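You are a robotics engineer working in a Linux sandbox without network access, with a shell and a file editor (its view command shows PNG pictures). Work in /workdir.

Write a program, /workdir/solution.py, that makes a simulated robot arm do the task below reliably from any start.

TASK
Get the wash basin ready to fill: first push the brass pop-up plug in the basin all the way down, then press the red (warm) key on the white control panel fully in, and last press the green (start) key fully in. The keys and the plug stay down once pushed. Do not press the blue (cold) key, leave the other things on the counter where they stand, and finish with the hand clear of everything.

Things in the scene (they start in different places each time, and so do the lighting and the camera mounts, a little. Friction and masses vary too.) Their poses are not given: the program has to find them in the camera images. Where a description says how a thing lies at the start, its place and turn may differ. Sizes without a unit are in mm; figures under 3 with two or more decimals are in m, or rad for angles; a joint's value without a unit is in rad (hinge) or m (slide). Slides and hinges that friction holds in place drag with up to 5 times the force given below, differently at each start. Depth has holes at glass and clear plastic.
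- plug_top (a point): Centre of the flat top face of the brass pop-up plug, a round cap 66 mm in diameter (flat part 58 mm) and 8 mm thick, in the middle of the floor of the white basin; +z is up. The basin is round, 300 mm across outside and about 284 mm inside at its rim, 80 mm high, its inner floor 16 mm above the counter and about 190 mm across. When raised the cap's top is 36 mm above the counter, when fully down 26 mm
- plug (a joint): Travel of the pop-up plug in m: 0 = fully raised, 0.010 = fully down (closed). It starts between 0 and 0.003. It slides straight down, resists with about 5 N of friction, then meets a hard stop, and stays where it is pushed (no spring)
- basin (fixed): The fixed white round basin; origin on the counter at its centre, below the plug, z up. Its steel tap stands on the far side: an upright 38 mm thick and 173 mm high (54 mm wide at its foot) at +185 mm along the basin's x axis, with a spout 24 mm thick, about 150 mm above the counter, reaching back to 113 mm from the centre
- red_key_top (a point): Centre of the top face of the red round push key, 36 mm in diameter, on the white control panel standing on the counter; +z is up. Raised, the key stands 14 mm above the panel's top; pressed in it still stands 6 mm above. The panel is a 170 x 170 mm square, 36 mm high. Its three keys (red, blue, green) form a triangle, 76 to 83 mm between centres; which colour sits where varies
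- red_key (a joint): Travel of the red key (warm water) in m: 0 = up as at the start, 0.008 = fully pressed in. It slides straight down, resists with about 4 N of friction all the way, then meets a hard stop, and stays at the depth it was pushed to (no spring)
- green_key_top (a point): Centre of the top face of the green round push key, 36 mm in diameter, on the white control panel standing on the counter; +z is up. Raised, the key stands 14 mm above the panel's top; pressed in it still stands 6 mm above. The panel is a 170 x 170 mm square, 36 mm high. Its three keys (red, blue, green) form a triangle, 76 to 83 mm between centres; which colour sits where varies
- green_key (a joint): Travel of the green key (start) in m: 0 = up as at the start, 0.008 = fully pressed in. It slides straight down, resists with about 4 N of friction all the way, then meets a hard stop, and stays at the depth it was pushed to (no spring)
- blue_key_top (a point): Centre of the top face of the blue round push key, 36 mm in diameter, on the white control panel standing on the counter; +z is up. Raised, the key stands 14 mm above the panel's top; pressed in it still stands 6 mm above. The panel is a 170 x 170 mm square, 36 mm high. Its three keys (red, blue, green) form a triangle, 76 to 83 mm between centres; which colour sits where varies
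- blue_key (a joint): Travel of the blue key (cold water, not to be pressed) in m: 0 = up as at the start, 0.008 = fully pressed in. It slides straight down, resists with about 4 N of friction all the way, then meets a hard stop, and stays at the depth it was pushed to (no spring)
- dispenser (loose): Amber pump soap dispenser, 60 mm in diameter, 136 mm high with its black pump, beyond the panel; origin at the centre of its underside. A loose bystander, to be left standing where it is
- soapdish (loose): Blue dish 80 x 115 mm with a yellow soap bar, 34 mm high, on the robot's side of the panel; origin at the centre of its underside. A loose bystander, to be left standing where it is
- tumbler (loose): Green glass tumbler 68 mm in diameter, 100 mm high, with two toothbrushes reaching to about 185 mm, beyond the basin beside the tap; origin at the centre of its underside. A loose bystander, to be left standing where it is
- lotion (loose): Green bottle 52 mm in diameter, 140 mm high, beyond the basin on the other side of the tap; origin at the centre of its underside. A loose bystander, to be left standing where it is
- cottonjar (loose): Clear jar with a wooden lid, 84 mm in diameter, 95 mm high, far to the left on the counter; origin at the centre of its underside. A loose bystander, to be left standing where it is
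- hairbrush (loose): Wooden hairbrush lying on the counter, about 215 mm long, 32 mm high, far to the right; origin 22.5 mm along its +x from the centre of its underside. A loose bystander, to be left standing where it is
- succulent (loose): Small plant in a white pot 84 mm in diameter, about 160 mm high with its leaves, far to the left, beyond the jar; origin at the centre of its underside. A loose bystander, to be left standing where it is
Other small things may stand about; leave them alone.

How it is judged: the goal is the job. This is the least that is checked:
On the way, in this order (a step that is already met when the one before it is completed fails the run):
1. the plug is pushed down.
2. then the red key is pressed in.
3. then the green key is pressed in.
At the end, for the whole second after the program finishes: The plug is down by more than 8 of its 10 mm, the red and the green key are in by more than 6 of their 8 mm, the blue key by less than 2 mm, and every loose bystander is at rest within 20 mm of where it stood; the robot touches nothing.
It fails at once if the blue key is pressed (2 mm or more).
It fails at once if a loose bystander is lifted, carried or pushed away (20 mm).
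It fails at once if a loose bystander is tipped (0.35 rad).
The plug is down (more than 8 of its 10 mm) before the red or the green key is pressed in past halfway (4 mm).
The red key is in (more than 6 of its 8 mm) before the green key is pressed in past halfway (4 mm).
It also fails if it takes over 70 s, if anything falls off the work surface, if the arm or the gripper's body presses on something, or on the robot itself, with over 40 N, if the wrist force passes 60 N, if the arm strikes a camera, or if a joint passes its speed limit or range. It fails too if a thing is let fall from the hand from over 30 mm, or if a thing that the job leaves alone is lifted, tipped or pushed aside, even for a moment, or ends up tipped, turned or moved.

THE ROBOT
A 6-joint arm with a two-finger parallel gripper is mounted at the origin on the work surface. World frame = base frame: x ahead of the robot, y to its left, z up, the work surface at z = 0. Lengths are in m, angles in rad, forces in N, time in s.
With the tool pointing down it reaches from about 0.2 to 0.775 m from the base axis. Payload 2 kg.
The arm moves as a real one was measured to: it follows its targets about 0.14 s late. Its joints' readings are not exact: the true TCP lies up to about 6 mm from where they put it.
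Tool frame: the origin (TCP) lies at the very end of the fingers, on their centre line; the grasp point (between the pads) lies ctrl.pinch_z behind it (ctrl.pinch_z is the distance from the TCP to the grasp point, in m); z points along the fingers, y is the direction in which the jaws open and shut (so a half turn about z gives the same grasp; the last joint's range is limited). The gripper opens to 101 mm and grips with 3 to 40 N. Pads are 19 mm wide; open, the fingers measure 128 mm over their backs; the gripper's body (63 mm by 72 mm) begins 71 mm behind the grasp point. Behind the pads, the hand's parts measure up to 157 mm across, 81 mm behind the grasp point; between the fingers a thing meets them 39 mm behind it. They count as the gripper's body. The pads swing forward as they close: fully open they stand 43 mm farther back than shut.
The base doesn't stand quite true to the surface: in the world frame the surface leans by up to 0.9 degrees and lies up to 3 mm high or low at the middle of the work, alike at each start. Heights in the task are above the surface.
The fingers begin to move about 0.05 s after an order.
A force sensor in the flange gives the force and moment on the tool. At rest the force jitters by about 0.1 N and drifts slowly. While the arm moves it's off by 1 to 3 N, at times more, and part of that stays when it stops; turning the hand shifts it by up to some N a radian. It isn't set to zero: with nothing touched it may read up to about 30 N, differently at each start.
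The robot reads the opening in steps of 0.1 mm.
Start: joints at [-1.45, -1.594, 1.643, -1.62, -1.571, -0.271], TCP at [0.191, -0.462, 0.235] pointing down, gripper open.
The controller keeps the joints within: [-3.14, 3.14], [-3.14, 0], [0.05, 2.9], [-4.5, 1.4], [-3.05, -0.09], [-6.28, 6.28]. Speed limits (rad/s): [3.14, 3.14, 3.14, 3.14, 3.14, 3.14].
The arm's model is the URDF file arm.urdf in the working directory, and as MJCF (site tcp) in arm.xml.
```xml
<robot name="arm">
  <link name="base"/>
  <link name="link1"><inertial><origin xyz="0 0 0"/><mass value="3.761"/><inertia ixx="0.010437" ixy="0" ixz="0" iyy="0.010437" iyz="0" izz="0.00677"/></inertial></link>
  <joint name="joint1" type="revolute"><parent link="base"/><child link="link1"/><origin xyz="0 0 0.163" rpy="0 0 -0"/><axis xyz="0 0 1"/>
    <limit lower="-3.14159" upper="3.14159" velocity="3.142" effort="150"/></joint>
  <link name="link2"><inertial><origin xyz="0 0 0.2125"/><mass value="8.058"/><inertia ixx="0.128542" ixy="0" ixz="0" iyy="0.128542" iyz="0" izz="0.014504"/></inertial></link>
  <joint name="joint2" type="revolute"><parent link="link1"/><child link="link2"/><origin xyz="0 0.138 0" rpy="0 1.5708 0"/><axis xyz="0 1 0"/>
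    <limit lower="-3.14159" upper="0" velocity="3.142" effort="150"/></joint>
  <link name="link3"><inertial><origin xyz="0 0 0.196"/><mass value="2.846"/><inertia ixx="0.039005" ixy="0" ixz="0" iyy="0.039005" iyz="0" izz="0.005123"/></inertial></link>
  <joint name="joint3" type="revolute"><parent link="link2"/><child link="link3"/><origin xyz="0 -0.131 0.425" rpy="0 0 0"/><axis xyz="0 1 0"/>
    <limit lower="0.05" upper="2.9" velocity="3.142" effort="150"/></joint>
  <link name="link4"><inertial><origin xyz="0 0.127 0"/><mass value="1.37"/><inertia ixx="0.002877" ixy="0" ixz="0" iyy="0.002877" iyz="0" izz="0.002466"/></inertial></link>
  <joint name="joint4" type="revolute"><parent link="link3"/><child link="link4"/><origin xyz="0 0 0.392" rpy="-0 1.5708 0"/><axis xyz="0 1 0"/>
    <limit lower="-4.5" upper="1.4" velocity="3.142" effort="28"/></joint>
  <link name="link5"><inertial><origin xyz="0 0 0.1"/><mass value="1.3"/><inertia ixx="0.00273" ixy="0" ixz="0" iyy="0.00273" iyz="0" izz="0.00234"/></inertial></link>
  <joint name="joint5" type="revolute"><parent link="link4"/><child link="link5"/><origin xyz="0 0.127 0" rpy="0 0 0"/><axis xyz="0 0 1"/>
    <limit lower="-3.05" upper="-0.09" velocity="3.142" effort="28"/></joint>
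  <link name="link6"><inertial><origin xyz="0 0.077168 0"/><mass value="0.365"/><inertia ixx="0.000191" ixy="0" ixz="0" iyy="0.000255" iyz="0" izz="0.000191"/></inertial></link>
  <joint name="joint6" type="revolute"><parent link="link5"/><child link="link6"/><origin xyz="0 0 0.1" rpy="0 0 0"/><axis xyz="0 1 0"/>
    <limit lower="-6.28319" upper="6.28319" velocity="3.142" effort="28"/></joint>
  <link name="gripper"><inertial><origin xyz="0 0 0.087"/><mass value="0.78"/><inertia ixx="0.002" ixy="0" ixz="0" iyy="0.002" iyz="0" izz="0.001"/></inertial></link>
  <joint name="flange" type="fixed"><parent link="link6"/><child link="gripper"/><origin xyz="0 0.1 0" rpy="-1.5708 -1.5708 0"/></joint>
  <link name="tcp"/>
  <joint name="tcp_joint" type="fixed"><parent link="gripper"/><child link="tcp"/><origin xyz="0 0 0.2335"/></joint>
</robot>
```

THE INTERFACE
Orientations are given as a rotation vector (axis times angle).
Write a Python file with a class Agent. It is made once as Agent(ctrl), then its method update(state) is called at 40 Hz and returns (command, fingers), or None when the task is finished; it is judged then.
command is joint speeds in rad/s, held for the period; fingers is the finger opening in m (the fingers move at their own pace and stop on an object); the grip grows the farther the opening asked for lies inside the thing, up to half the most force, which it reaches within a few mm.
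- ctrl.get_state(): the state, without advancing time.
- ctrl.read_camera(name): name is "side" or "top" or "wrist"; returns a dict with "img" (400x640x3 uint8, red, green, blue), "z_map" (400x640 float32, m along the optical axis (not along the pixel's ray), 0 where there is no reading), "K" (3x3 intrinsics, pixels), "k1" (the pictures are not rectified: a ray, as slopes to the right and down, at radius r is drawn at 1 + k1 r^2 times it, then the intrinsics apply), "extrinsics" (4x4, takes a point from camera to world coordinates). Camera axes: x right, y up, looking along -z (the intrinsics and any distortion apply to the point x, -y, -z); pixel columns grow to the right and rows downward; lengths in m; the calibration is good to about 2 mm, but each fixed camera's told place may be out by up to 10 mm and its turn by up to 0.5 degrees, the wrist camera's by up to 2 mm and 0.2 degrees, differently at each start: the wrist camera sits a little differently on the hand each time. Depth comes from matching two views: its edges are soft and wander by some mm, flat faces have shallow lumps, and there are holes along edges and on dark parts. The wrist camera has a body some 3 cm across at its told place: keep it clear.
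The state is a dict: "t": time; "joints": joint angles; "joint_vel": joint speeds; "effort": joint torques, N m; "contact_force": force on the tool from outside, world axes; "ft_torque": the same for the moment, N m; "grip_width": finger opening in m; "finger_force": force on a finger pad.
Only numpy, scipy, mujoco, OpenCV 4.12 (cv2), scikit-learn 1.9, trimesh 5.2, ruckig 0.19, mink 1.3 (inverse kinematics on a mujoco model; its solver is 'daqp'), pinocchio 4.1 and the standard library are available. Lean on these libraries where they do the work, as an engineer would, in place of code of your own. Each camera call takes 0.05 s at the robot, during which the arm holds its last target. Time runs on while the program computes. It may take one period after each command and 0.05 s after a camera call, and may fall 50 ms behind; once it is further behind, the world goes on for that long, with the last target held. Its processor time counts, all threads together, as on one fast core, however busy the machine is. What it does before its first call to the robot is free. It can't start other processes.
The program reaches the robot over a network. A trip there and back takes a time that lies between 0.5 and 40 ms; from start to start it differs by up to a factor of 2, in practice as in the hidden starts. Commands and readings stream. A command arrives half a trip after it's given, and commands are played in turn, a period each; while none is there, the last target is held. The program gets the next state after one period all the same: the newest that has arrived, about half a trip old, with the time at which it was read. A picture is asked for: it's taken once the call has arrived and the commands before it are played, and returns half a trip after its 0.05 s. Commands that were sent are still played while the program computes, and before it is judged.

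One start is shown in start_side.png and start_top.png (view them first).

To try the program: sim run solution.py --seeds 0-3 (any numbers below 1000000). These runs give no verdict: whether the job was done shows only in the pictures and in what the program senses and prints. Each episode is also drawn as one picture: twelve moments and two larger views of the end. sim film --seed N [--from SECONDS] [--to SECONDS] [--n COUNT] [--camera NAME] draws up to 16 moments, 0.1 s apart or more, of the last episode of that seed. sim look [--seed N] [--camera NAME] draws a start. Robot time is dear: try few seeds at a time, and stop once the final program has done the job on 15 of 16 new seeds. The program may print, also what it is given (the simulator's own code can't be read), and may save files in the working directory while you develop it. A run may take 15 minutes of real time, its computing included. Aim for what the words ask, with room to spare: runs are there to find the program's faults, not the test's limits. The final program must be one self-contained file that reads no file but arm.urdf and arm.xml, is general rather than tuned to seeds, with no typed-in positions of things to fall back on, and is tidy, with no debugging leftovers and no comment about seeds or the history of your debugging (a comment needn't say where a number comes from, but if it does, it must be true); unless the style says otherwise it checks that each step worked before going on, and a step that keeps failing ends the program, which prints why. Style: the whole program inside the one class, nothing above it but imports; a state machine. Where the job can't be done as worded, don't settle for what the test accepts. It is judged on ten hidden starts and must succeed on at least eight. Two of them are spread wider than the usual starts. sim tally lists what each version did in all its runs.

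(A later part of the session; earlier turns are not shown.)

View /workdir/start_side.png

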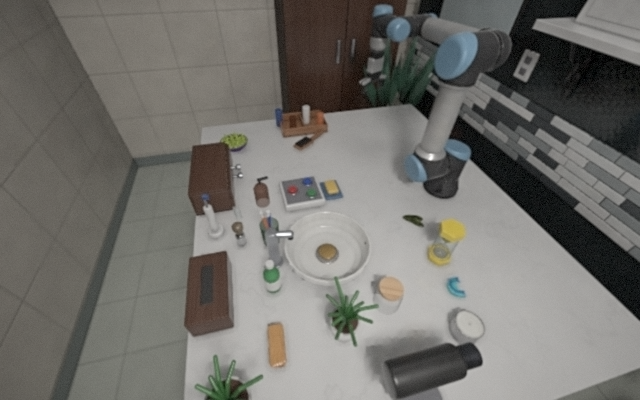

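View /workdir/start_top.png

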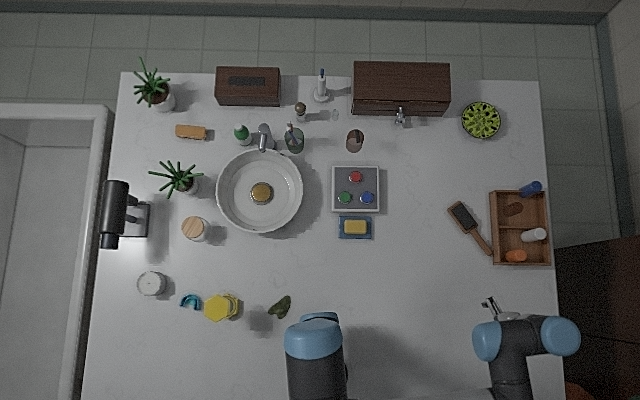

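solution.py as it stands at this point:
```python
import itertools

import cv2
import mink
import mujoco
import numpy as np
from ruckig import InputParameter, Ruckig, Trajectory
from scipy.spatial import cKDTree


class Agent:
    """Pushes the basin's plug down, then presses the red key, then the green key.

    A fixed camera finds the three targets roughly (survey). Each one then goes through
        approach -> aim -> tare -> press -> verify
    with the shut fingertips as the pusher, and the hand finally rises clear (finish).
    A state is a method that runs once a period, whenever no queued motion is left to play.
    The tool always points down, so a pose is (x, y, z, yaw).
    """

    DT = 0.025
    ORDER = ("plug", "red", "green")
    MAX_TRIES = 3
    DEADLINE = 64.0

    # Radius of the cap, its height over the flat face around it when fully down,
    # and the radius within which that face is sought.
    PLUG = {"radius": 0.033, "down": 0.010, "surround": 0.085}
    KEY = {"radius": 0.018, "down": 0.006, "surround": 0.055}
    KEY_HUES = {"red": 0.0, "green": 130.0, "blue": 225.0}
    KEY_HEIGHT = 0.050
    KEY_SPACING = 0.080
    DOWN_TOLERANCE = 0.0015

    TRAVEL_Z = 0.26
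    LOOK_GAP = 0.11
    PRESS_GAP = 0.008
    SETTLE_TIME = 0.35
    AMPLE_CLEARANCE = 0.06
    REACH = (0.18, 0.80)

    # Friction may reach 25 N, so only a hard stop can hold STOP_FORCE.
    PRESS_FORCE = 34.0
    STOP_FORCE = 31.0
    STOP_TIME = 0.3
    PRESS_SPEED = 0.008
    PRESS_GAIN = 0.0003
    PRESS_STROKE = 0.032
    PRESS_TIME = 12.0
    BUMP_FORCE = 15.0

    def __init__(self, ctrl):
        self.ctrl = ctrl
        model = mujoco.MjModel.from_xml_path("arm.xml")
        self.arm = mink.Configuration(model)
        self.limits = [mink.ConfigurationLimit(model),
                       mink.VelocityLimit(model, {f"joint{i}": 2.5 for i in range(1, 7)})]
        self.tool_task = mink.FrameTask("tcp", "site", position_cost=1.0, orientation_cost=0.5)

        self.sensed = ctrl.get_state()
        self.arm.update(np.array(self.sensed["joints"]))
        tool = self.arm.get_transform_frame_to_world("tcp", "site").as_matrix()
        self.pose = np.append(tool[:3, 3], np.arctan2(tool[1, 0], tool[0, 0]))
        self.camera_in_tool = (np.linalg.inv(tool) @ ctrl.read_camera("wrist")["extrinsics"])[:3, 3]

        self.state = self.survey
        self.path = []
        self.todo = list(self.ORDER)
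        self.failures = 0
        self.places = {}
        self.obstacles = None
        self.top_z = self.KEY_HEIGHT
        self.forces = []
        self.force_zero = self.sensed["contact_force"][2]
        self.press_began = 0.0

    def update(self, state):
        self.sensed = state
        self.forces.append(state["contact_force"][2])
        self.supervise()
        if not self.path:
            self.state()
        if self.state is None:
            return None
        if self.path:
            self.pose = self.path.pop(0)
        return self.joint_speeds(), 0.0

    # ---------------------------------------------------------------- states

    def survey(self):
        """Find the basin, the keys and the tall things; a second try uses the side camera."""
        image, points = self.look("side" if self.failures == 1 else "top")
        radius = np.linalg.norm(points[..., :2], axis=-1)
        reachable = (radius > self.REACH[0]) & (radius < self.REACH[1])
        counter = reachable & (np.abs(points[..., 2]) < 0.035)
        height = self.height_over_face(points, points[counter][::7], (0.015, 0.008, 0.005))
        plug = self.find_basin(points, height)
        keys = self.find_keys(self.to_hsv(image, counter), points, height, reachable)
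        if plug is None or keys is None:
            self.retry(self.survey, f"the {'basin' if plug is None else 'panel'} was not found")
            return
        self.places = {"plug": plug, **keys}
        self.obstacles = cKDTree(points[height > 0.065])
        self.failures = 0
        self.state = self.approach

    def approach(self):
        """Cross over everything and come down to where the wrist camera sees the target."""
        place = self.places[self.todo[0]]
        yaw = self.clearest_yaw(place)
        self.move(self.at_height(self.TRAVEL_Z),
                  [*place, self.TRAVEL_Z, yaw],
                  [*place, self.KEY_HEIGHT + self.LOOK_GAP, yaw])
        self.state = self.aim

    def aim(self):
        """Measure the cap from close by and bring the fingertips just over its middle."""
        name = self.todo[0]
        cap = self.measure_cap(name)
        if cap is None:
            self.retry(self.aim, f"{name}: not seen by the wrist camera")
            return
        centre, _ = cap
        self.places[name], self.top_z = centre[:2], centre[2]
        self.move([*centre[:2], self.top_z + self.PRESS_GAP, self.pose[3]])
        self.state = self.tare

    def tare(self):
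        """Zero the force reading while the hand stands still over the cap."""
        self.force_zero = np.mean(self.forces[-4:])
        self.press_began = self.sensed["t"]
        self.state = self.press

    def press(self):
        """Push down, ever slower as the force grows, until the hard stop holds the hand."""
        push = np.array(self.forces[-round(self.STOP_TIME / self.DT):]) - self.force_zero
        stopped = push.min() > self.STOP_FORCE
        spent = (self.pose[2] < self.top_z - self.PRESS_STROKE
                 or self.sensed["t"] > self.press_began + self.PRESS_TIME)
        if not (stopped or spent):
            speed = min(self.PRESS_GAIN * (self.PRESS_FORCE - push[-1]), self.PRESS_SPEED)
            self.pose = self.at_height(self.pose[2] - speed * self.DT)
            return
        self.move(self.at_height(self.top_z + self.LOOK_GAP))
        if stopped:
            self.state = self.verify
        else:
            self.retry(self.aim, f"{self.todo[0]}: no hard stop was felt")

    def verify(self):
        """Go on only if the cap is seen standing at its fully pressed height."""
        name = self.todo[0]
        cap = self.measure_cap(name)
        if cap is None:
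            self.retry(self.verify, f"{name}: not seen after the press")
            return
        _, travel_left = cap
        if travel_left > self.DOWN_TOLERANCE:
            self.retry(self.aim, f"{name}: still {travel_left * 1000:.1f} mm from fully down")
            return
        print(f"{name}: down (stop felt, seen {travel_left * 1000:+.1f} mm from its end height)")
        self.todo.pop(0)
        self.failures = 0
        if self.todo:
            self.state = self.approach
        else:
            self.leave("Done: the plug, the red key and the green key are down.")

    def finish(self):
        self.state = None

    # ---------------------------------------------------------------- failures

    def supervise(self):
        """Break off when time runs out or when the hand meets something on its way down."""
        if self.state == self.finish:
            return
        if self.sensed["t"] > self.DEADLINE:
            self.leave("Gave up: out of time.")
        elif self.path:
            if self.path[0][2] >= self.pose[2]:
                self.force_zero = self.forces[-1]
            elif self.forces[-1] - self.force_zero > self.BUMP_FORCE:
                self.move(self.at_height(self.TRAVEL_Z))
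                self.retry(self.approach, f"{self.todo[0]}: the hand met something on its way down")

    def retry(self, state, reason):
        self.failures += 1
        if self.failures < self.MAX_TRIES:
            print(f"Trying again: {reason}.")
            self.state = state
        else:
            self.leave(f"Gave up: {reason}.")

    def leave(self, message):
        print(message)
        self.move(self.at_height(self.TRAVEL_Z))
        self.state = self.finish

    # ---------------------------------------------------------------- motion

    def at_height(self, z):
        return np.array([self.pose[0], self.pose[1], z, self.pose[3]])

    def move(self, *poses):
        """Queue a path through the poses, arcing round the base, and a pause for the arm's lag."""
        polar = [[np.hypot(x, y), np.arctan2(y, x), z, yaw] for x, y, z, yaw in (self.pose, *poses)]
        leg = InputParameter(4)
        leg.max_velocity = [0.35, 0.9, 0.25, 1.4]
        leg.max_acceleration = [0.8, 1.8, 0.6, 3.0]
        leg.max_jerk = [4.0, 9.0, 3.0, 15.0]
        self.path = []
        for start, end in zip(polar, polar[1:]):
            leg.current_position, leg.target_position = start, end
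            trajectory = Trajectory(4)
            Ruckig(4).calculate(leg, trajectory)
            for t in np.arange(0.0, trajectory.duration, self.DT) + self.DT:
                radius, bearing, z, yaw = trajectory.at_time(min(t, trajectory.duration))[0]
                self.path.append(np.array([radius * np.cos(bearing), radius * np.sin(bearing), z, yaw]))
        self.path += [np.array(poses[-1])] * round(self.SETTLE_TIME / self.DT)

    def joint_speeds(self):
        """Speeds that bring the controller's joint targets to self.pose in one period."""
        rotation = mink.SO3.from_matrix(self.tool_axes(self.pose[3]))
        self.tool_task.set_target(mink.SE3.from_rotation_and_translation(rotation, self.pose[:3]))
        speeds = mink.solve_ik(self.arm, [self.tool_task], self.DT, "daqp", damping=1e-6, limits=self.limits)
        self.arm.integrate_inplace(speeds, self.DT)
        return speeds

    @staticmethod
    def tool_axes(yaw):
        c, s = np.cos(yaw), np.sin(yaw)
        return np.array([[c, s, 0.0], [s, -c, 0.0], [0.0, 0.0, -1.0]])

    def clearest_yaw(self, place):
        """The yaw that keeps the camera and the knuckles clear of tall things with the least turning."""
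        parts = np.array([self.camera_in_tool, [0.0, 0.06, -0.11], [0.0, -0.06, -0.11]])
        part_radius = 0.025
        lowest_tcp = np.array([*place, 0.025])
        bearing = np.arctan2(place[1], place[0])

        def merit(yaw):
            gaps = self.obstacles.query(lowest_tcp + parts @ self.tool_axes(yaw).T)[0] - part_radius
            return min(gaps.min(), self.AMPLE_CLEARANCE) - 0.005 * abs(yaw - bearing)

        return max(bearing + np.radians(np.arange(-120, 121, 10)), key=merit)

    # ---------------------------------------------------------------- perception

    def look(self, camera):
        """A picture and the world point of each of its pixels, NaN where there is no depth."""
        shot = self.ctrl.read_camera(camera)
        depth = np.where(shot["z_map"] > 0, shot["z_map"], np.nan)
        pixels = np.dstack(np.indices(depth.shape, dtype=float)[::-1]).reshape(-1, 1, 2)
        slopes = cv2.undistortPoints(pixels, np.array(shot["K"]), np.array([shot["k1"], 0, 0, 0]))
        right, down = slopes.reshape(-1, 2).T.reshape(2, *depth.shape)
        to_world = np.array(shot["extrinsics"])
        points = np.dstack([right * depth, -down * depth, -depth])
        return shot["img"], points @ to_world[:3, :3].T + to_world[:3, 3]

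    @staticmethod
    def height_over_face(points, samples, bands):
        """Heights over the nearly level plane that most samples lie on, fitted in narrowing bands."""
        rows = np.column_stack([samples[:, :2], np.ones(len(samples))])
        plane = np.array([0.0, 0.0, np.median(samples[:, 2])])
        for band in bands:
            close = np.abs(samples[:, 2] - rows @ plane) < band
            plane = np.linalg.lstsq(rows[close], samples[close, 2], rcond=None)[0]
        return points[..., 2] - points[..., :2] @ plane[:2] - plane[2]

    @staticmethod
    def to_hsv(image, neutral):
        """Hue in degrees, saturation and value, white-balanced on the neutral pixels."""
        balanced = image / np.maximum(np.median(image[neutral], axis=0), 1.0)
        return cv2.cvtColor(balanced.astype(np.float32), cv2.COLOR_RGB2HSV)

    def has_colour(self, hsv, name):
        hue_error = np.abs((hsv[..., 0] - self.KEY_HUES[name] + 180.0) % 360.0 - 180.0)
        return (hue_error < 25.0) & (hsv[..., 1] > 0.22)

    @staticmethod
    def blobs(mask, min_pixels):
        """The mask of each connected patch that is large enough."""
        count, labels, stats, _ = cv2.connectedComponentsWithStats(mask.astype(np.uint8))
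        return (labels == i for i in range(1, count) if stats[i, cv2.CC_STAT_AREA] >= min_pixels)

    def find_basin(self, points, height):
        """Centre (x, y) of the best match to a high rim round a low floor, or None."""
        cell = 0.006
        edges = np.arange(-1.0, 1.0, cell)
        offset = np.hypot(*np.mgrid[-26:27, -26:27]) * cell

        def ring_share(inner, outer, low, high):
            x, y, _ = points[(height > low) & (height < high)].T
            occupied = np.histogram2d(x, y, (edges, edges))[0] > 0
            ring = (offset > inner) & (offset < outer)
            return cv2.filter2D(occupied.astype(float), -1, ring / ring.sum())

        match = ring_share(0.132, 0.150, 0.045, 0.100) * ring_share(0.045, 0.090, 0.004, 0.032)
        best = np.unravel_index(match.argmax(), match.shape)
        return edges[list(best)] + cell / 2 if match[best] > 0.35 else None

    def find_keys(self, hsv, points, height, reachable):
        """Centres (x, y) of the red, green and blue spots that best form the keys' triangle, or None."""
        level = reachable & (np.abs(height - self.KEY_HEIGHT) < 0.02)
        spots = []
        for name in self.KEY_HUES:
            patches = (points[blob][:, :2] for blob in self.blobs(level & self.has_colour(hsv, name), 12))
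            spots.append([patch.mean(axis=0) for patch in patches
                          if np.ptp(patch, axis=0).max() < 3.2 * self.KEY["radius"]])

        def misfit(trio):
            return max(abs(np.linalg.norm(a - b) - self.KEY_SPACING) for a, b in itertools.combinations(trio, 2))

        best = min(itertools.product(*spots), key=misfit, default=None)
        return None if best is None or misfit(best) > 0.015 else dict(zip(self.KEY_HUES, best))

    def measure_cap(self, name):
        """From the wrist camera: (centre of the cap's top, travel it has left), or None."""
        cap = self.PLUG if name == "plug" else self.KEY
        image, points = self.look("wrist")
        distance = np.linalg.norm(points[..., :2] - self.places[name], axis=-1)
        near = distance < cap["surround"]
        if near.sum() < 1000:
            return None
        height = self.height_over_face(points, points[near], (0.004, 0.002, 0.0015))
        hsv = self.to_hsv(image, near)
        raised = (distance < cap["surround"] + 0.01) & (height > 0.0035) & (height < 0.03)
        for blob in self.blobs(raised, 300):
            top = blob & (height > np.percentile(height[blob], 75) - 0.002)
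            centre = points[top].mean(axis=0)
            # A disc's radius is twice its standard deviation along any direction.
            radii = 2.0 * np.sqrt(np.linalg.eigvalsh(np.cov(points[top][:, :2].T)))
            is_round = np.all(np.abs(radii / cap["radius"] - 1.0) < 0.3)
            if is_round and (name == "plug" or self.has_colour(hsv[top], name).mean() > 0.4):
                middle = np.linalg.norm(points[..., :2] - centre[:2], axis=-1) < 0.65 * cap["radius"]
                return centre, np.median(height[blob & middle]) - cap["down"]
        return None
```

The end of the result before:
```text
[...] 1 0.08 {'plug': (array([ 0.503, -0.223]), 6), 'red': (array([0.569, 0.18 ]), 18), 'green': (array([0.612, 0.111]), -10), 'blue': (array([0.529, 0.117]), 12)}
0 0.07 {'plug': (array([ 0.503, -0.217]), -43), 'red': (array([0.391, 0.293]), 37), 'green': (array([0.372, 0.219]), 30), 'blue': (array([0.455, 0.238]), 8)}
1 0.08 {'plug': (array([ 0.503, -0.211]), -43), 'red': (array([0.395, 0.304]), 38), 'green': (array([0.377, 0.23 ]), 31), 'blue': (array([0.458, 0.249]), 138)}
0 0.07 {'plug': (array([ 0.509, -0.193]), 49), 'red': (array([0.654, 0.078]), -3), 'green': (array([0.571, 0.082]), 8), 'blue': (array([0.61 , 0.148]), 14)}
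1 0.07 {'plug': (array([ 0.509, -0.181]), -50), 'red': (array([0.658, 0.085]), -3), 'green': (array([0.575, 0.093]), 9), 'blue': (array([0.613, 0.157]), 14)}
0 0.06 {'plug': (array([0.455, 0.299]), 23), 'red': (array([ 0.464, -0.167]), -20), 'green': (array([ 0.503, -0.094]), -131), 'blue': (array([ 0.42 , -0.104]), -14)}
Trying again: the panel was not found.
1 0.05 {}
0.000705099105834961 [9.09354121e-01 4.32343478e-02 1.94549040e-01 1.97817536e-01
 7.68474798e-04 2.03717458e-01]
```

```bash
cd /workdir; cat solution.py hook.py > dbg.py; sim run dbg.py --seeds 0-1; python -c "import matplotlib"
```

```text
seed 0: ran (7.81 s, 0.05 s of it while the program computed)
  peaks (forces smoothed over 0.04 s; joint_speed as a share of its limit): {'wrist_N': 1.08, 'joint_speed': 0.29}
  printed:
      t=4.9 plug None
    Trying again: plug: not seen by the wrist camera.
      t=5.0 plug None
    Trying again: plug: not seen by the wrist camera.
      t=5.0 plug None
    Gave up: plug: not seen by the wrist camera.
    tag 80391462
seed 1: ran (6.75 s, 0.05 s of it while the program computed)
  peaks (forces smoothed over 0.04 s; joint_speed as a share of its limit): {'wrist_N': 1.09, 'joint_speed': 0.27}
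  printed:
      t=3.9 plug None
    Trying again: plug: not seen by the wrist camera.
      t=3.9 plug None
    Trying again: plug: not seen by the wrist camera.
      t=4.0 plug None
    Gave up: plug: not seen by the wrist camera.
    tag 69841071
seed 0 drawn, picture: /workdir/pics/film_6_0.png
seed 1 drawn, picture: /workdir/pics/film_6_1.png
2 run
Traceback (most recent call last):
  File "<string>", line 1, in <module>
    import matplotlib
ModuleNotFoundError: No module named 'matplotlib'
```

```bash
cd /workdir; cat > vw.py <<'E'
import pickle,glob,numpy as np,cv2,sys
from solution import Agent
rows=[]
for tag in sys.argv[1:]:
    shots,log=pickle.load(open(f'data/r_{tag}.pkl','rb'));row=[]
    for n,d,todo,pl in shots[2:8]:
        a=Agent.__new__(Agent);a.places=pl
        class C: read_camera=staticmethod(lambda n:d)
        a.ctrl=C;img,P=a.look('wrist');dist=np.linalg.norm(P[...,:2]-pl[todo[0]],axis=-1)
        near=dist<(.085 if todo[0]=='plug' else .055)
        print(todo[0],np.percentile(P[near][:,2],[5,25,50,75,95]).round(4),a.measure_cap(todo[0]))
        H=cv2.applyColorMap(np.clip(np.nan_to_num(P[...,2])/.06*255,0,255).astype('u1'),cv2.COLORMAP_TURBO);H[d['z_map']==0]=0
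        row.append(np.vstack([img[20:280,200:480,::-1],H[20:280,200:480]]))
    row+=[row[0]*0]*(6-len(row));rows.append(np.hstack(row))
cv2.imwrite('m.png',np.vstack(rows))
E
python vw.py 80391462 69841071
```

View /workdir/m.png

```text
plug [0.0228 0.0244 0.1585 0.2506 0.2731] None
plug [0.0228 0.0244 0.1503 0.2506 0.2731] None
plug [0.0228 0.0244 0.1408 0.2504 0.2732] None
plug [0.0212 0.0227 0.1713 0.2512 0.2733] None
plug [0.0212 0.0227 0.1707 0.2512 0.2733] None
plug [0.0213 0.0227 0.1715 0.2513 0.2733] None
```

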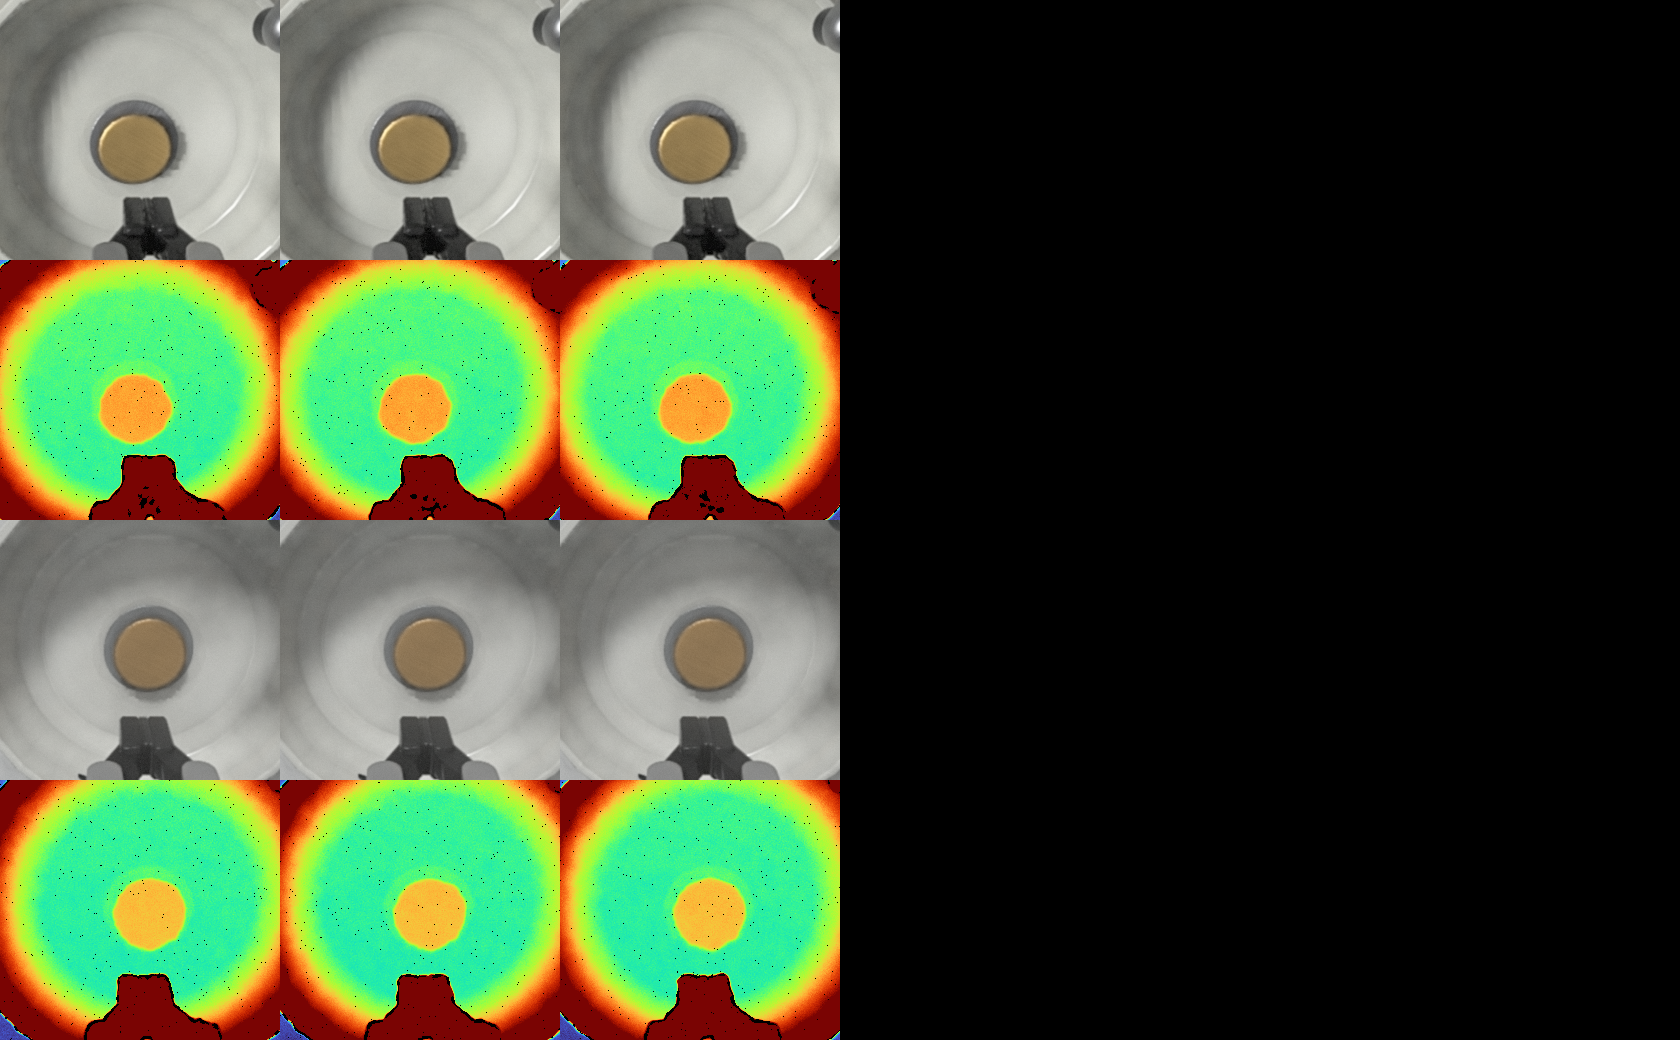

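```bash
cd /workdir; python - <<'E'
s=open('solution.py').read()
s=s.replace('''        near = distance < cap["surround"]
''','''        below_hand = points[..., 2] < self.KEY_HEIGHT + 0.04
        near = below_hand & (distance < cap["surround"])
''')
s=s.replace('''            self.retry(self.aim, f"{name}: not seen by''','''            self.move(self.at_height(self.pose[2] + self.LOOK_STEP))
            self.retry(self.aim, f"{name}: not seen by''')
s=s.replace('''            self.retry(self.verify, f"{name}: not seen af''','''            self.move(self.at_height(self.pose[2] + self.LOOK_STEP))
            self.retry(self.verify, f"{name}: not seen af''')
s=s.replace("    LOOK_GAP = 0.11\n","    LOOK_GAP = 0.11\n    LOOK_STEP = 0.03\n")
open('solution.py','w').write(s)
E
python vw.py 80391462 69841071; cat solution.py hook.py > dbg.py; sim run dbg.py --seeds 0-1
```

```text
plug [0.0228 0.0244 0.1585 0.2506 0.2731] (array([0.45033983, 0.29698571, 0.04217035]), np.float64(0.008608951675712273))
plug [0.0228 0.0244 0.1503 0.2506 0.2731] (array([0.44999621, 0.29738257, 0.04211001]), np.float64(0.008483443978907665))
plug [0.0228 0.0244 0.1408 0.2504 0.2732] (array([0.45022904, 0.29733268, 0.04223326]), np.float64(0.008611728091606286))
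plug [0.0212 0.0227 0.1713 0.2512 0.2733] (array([ 0.51273658, -0.21646174,  0.03965399]), np.float64(0.007444854487721317))
plug [0.0212 0.0227 0.1707 0.2512 0.2733] (array([ 0.51244451, -0.21681098,  0.03971786]), np.float64(0.007510079442963865))
plug [0.0213 0.0227 0.1715 0.2513 0.2733] (array([ 0.51264587, -0.21666585,  0.03971768]), np.float64(0.007517393605375537))
seed 0: ran (34.11 s)
  peaks (forces smoothed over 0.04 s; joint_speed as a share of its limit): {'wrist_N': 39.32, 'joint_speed': 0.47}
  printed:
      t=4.8 plug (array([450.1, 297. ,  42.2]), 'shift', array([-4.9, -2. ]), 'left 8.6', 'turn -10')
      t=10.9 plug (array([450.5, 296.9,  33.4]), 'shift', array([ 0.3, -0.1]), 'left -0.3', 'turn -10')
    plug: down (stop felt, seen -0.3 mm from its end height)
      t=15.2 red (array([ 465.5, -165.2,   55.6]), 'shift', array([1.8, 1.4]), 'left 6.8', 'turn 0')
      t=21.0 red (array([ 465.2, -165. ,   47.6]), 'shift', array([-0.3,  0.2]), 'left -1.3', 'turn -0')
    red: down (stop felt, seen -1.3 mm from its end height)
      t=25.4 green (array([504.8, -93.2,  56.3]), 'shift', array([1.7, 0.7]), 'left 6.7', 'turn -110')
      t=31.4 green (array([505.3, -92.1,  48.2]), 'shift', array([0.5, 1.1]), 'left -1.4', 'turn -110')
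    green: down (stop felt, seen -1.4 mm from its end height)
    Done: the plug, the red key and the green key are down.
    tag 80391462
seed 1: ran (32.13 s)
  peaks (forces smoothed over 0.04 s; joint_speed as a share of its limit): {'wrist_N': 38.43, 'joint_speed': 0.29}
  printed:
      t=3.8 plug (array([ 512.8, -216.8,   39.7]), 'shift', array([  9.8, -11.8]), 'left 7.5', 'turn 30')
      t=9.7 plug (array([ 512.4, -217.1,   31.9]), 'shift', array([-0.4, -0.4]), 'left -0.3', 'turn 31')
    plug: down (stop felt, seen -0.3 mm from its end height)
      t=13.8 red (array([574.4, 187.3,  58.1]), 'shift', array([10.8, -9.1]), 'left 6.9', 'turn 0')
      t=19.8 red (array([574.3, 186.4,  50. ]), 'shift', array([-0.1, -0.9]), 'left -1.2', 'turn 1')
    red: down (stop felt, seen -1.2 mm from its end height)
      t=23.3 green (array([617.8, 114.2,  58.2]), 'shift', array([13.5, -9.7]), 'left 6.7', 'turn -20')
      t=29.4 green (array([617.6, 114. ,  50.1]), 'shift', array([-0.2, -0.2]), 'left -1.3', 'turn -19')
    green: down (stop felt, seen -1.3 mm from its end height)
    Done: the plug, the red key and the green key are down.
    tag 69841071
seed 0 drawn, picture: /workdir/pics/film_8_0.png
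seed 1 drawn, picture: /workdir/pics/film_8_1.png
2 run
```

View /workdir/pics/film_8_0.png

```bash
cd /workdir; python vw.py 80391462 69841071 >/dev/null; cat > fl.py <<'E'
import pickle,numpy as np,sys
_,L=pickle.load(open(f'data/r_{sys.argv[1]}.pkl','rb'))
for k in (3,2):
    i=np.where((L[:,13]>0)&(L[:,14]==k))[0]
    print('--')
    for r in L[i[0]+24:i[-1]+16:3]: print('%.2f cmd %.2f z %.2f F %.1f  fx %.1f fy %.1f w %.1f'%(r[0],r[3]*1e3,r[7]*1e3,r[10]-L[i[0],11],r[8]-L[i[0],8],r[9]-L[i[0],9],r[12]*1e3))
E
python fl.py 80391462
```

View /workdir/m.png

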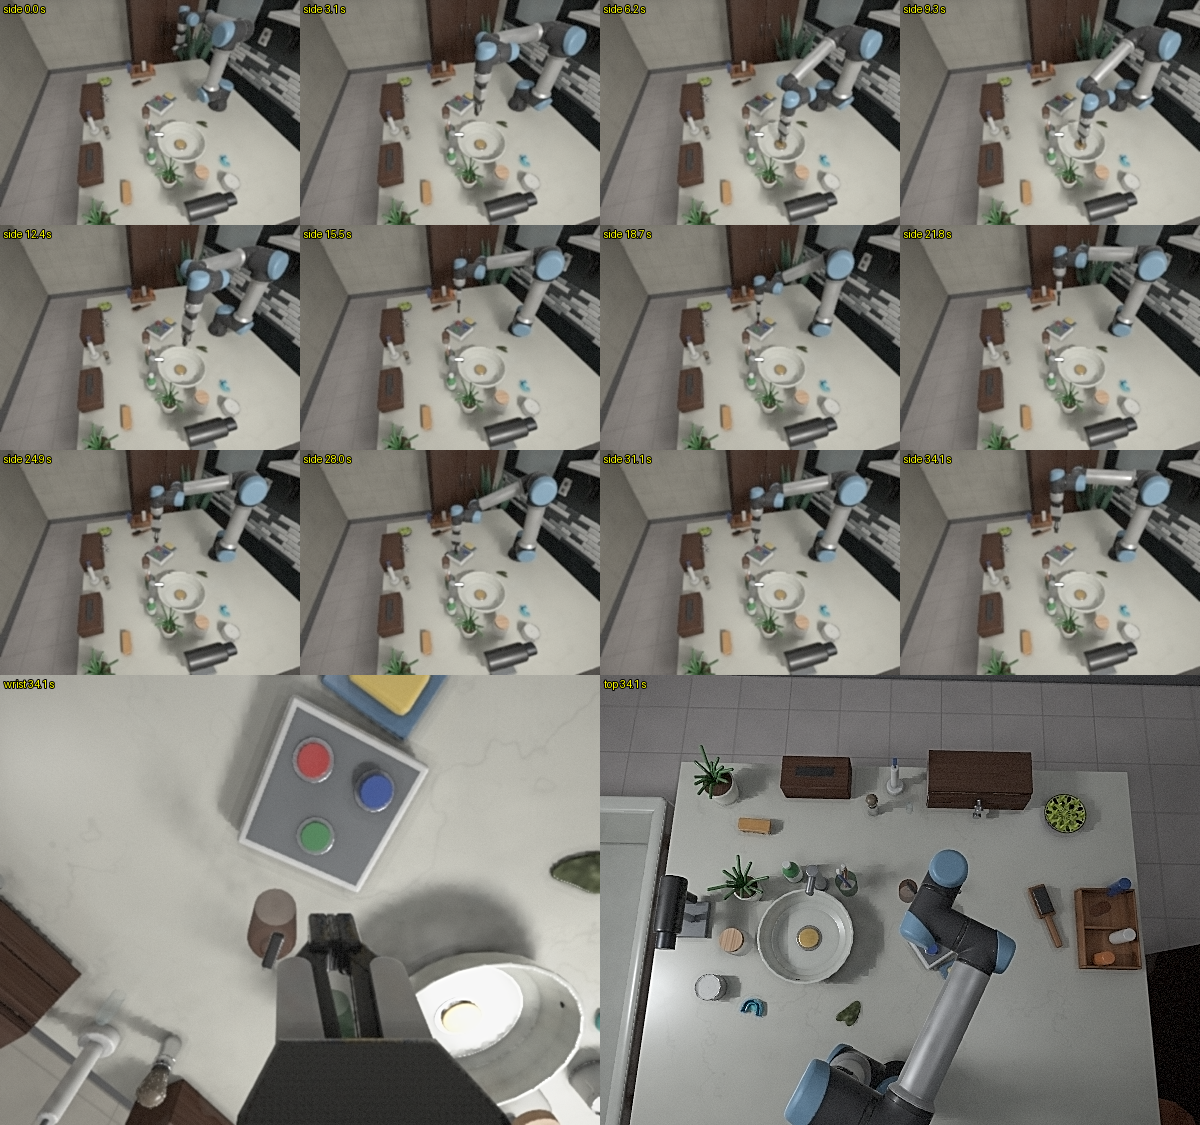

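```text
--
6.95 cmd 45.40 z 46.64 F 0.5  fx -0.5 fy -0.1 w -0.0
7.03 cmd 44.80 z 46.05 F -0.0  fx -0.3 fy -0.4 w -0.0
7.10 cmd 44.20 z 45.44 F 0.4  fx -0.3 fy 0.1 w -0.0
7.17 cmd 43.60 z 44.83 F 0.4  fx -0.5 fy 0.1 w -0.0
7.25 cmd 43.00 z 44.24 F -0.3  fx -0.2 fy -0.1 w -0.0
7.33 cmd 42.40 z 43.63 F 0.2  fx 0.2 fy -0.3 w -0.0
7.40 cmd 41.80 z 43.03 F 0.5  fx -0.1 fy -0.4 w -0.0
7.47 cmd 41.20 z 42.44 F -0.1  fx 0.1 fy -0.4 w -0.0
7.55 cmd 40.60 z 41.83 F 0.2  fx 0.3 fy -0.1 w -0.0
7.62 cmd 40.00 z 41.23 F 0.2  fx -0.1 fy -0.1 w -0.0
7.70 cmd 39.46 z 40.97 F 11.4  fx -4.8 fy -2.1 w 0.0
7.78 cmd 38.94 z 40.55 F 11.3  fx -4.8 fy -2.0 w 0.0
7.85 cmd 38.43 z 40.04 F 11.5  fx -4.7 fy -2.3 w 0.0
7.92 cmd 37.93 z 39.53 F 11.7  fx -4.8 fy -2.0 w 0.0
8.00 cmd 37.42 z 39.03 F 11.5  fx -5.1 fy -2.4 w 0.0
8.07 cmd 36.92 z 38.52 F 11.5  fx -4.6 fy -1.9 w 0.0
8.15 cmd 36.41 z 38.02 F 11.6  fx -5.0 fy -2.3 w 0.0
8.22 cmd 35.91 z 37.52 F 11.9  fx -5.0 fy -2.3 w 0.0
8.30 cmd 35.41 z 37.00 F 11.7  fx -4.8 fy -2.5 w 0.0
8.38 cmd 34.91 z 36.50 F 11.5  fx -5.0 fy -2.7 w 0.0
8.45 cmd 34.41 z 36.01 F 11.9  fx -5.2 fy -2.3 w 0.0
8.53 cmd 33.91 z 35.51 F 11.5  fx -5.0 fy -2.1 w 0.0
8.60 cmd 33.40 z 35.01 F 11.5  fx -4.7 fy -2.5 w 0.0
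8.68 cmd 32.89 z 34.51 F 11.3  fx -4.8 fy -2.5 w 0.0
8.75 cmd 32.39 z 34.02 F 11.5  fx -4.5 fy -2.1 w 0.0
8.82 cmd 31.88 z 33.51 F 11.1  fx -4.8 fy -2.1 w 0.0
8.90 cmd 31.37 z 33.01 F 11.3  fx -4.8 fy -2.3 w 0.0
8.97 cmd 30.87 z 32.50 F 11.8  fx -4.7 fy -2.8 w 0.0
9.05 cmd 30.48 z 32.14 F 21.0  fx -8.9 fy -4.2 w 0.1
9.12 cmd 30.31 z 32.04 F 28.6  fx -12.2 fy -5.5 w 0.1
9.20 cmd 30.25 z 31.97 F 32.8  fx -14.3 fy -6.6 w 0.1
9.28 cmd 30.26 z 31.94 F 35.1  fx -15.3 fy -6.8 w 0.1
9.35 cmd 30.29 z 31.94 F 35.4  fx -15.5 fy -7.2 w 0.1
9.43 cmd 30.32 z 31.96 F 35.2  fx -15.6 fy -7.1 w 0.1
9.50 cmd 30.53 z 31.94 F 34.6  fx -15.5 fy -7.0 w 0.1
9.57 cmd 32.01 z 32.00 F 32.0  fx -14.3 fy -6.6 w 0.1
9.65 cmd 36.01 z 32.18 F 15.7  fx -7.5 fy -4.2 w 0.1
9.72 cmd 43.32 z 33.18 F -1.1  fx -0.4 fy -0.7 w -0.0
9.80 cmd 54.00 z 37.08 F -0.7  fx -0.1 fy -0.2 w -0.0
--
17.28 cmd 58.84 z 60.07 F 0.2  fx 0.1 fy -0.2 w -0.0
17.36 cmd 58.24 z 59.48 F 0.0  fx -0.2 fy -0.6 w -0.0
17.43 cmd 57.64 z 58.89 F -0.2  fx -0.1 fy -0.7 w -0.0
17.51 cmd 57.04 z 58.28 F -0.3  fx -0.1 fy -0.9 w -0.0
17.58 cmd 56.44 z 57.68 F -0.4  fx -0.2 fy -0.4 w -0.0
17.66 cmd 55.84 z 57.08 F -0.2  fx -0.5 fy -0.2 w -0.0
17.73 cmd 55.24 z 56.47 F -0.2  fx -0.4 fy -0.0 w -0.0
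17.81 cmd 54.64 z 55.87 F 0.1  fx -0.3 fy -0.0 w -0.0
17.88 cmd 54.04 z 55.28 F -0.1  fx -0.1 fy 0.2 w -0.0
17.96 cmd 53.44 z 54.68 F 0.6  fx -0.1 fy 0.2 w -0.0
18.03 cmd 52.87 z 54.34 F 9.4  fx -3.2 fy 1.9 w 0.0
18.11 cmd 52.31 z 53.84 F 9.2  fx -3.3 fy 2.0 w 0.0
18.18 cmd 51.75 z 53.31 F 8.7  fx -3.4 fy 1.7 w 0.0
18.26 cmd 51.18 z 52.72 F 9.0  fx -3.5 fy 1.7 w 0.0
18.33 cmd 50.62 z 52.16 F 9.2  fx -3.0 fy 1.4 w 0.0
18.41 cmd 50.06 z 51.61 F 9.3  fx -3.3 fy 1.5 w 0.0
18.48 cmd 49.51 z 51.06 F 9.0  fx -3.1 fy 1.4 w 0.0
18.56 cmd 48.96 z 50.50 F 9.7  fx -3.6 fy 1.7 w 0.0
18.63 cmd 48.40 z 49.94 F 8.8  fx -3.2 fy 2.0 w 0.0
18.71 cmd 47.83 z 49.40 F 9.2  fx -3.1 fy 2.1 w 0.0
18.78 cmd 47.28 z 48.82 F 9.2  fx -3.2 fy 2.2 w 0.0
18.86 cmd 46.72 z 48.28 F 9.0  fx -3.0 fy 2.2 w 0.0
18.93 cmd 46.15 z 47.72 F 8.8  fx -2.6 fy 1.8 w 0.0
19.01 cmd 45.59 z 47.16 F 8.7  fx -3.0 fy 1.5 w 0.0
19.08 cmd 45.02 z 46.60 F 8.8  fx -2.9 fy 1.6 w 0.0
19.16 cmd 44.66 z 46.27 F 21.4  fx -7.4 fy 4.6 w 0.1
19.23 cmd 44.50 z 46.13 F 29.6  fx -10.8 fy 7.0 w 0.1
19.31 cmd 44.47 z 46.05 F 33.9  fx -12.8 fy 7.8 w 0.1
19.38 cmd 44.50 z 46.02 F 35.8  fx -13.7 fy 8.4 w 0.1
19.46 cmd 44.54 z 46.01 F 36.1  fx -13.9 fy 8.4 w 0.1
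19.53 cmd 44.58 z 46.02 F 35.3  fx -13.7 fy 8.3 w 0.1
19.61 cmd 45.07 z 46.03 F 34.5  fx -13.3 fy 8.2 w 0.1
19.68 cmd 47.25 z 46.10 F 28.6  fx -11.3 fy 7.0 w 0.1
19.76 cmd 52.32 z 46.44 F 5.1  fx -2.4 fy 1.4 w 0.0
19.83 cmd 60.76 z 48.32 F -1.4  fx -0.4 fy -0.4 w -0.0
```

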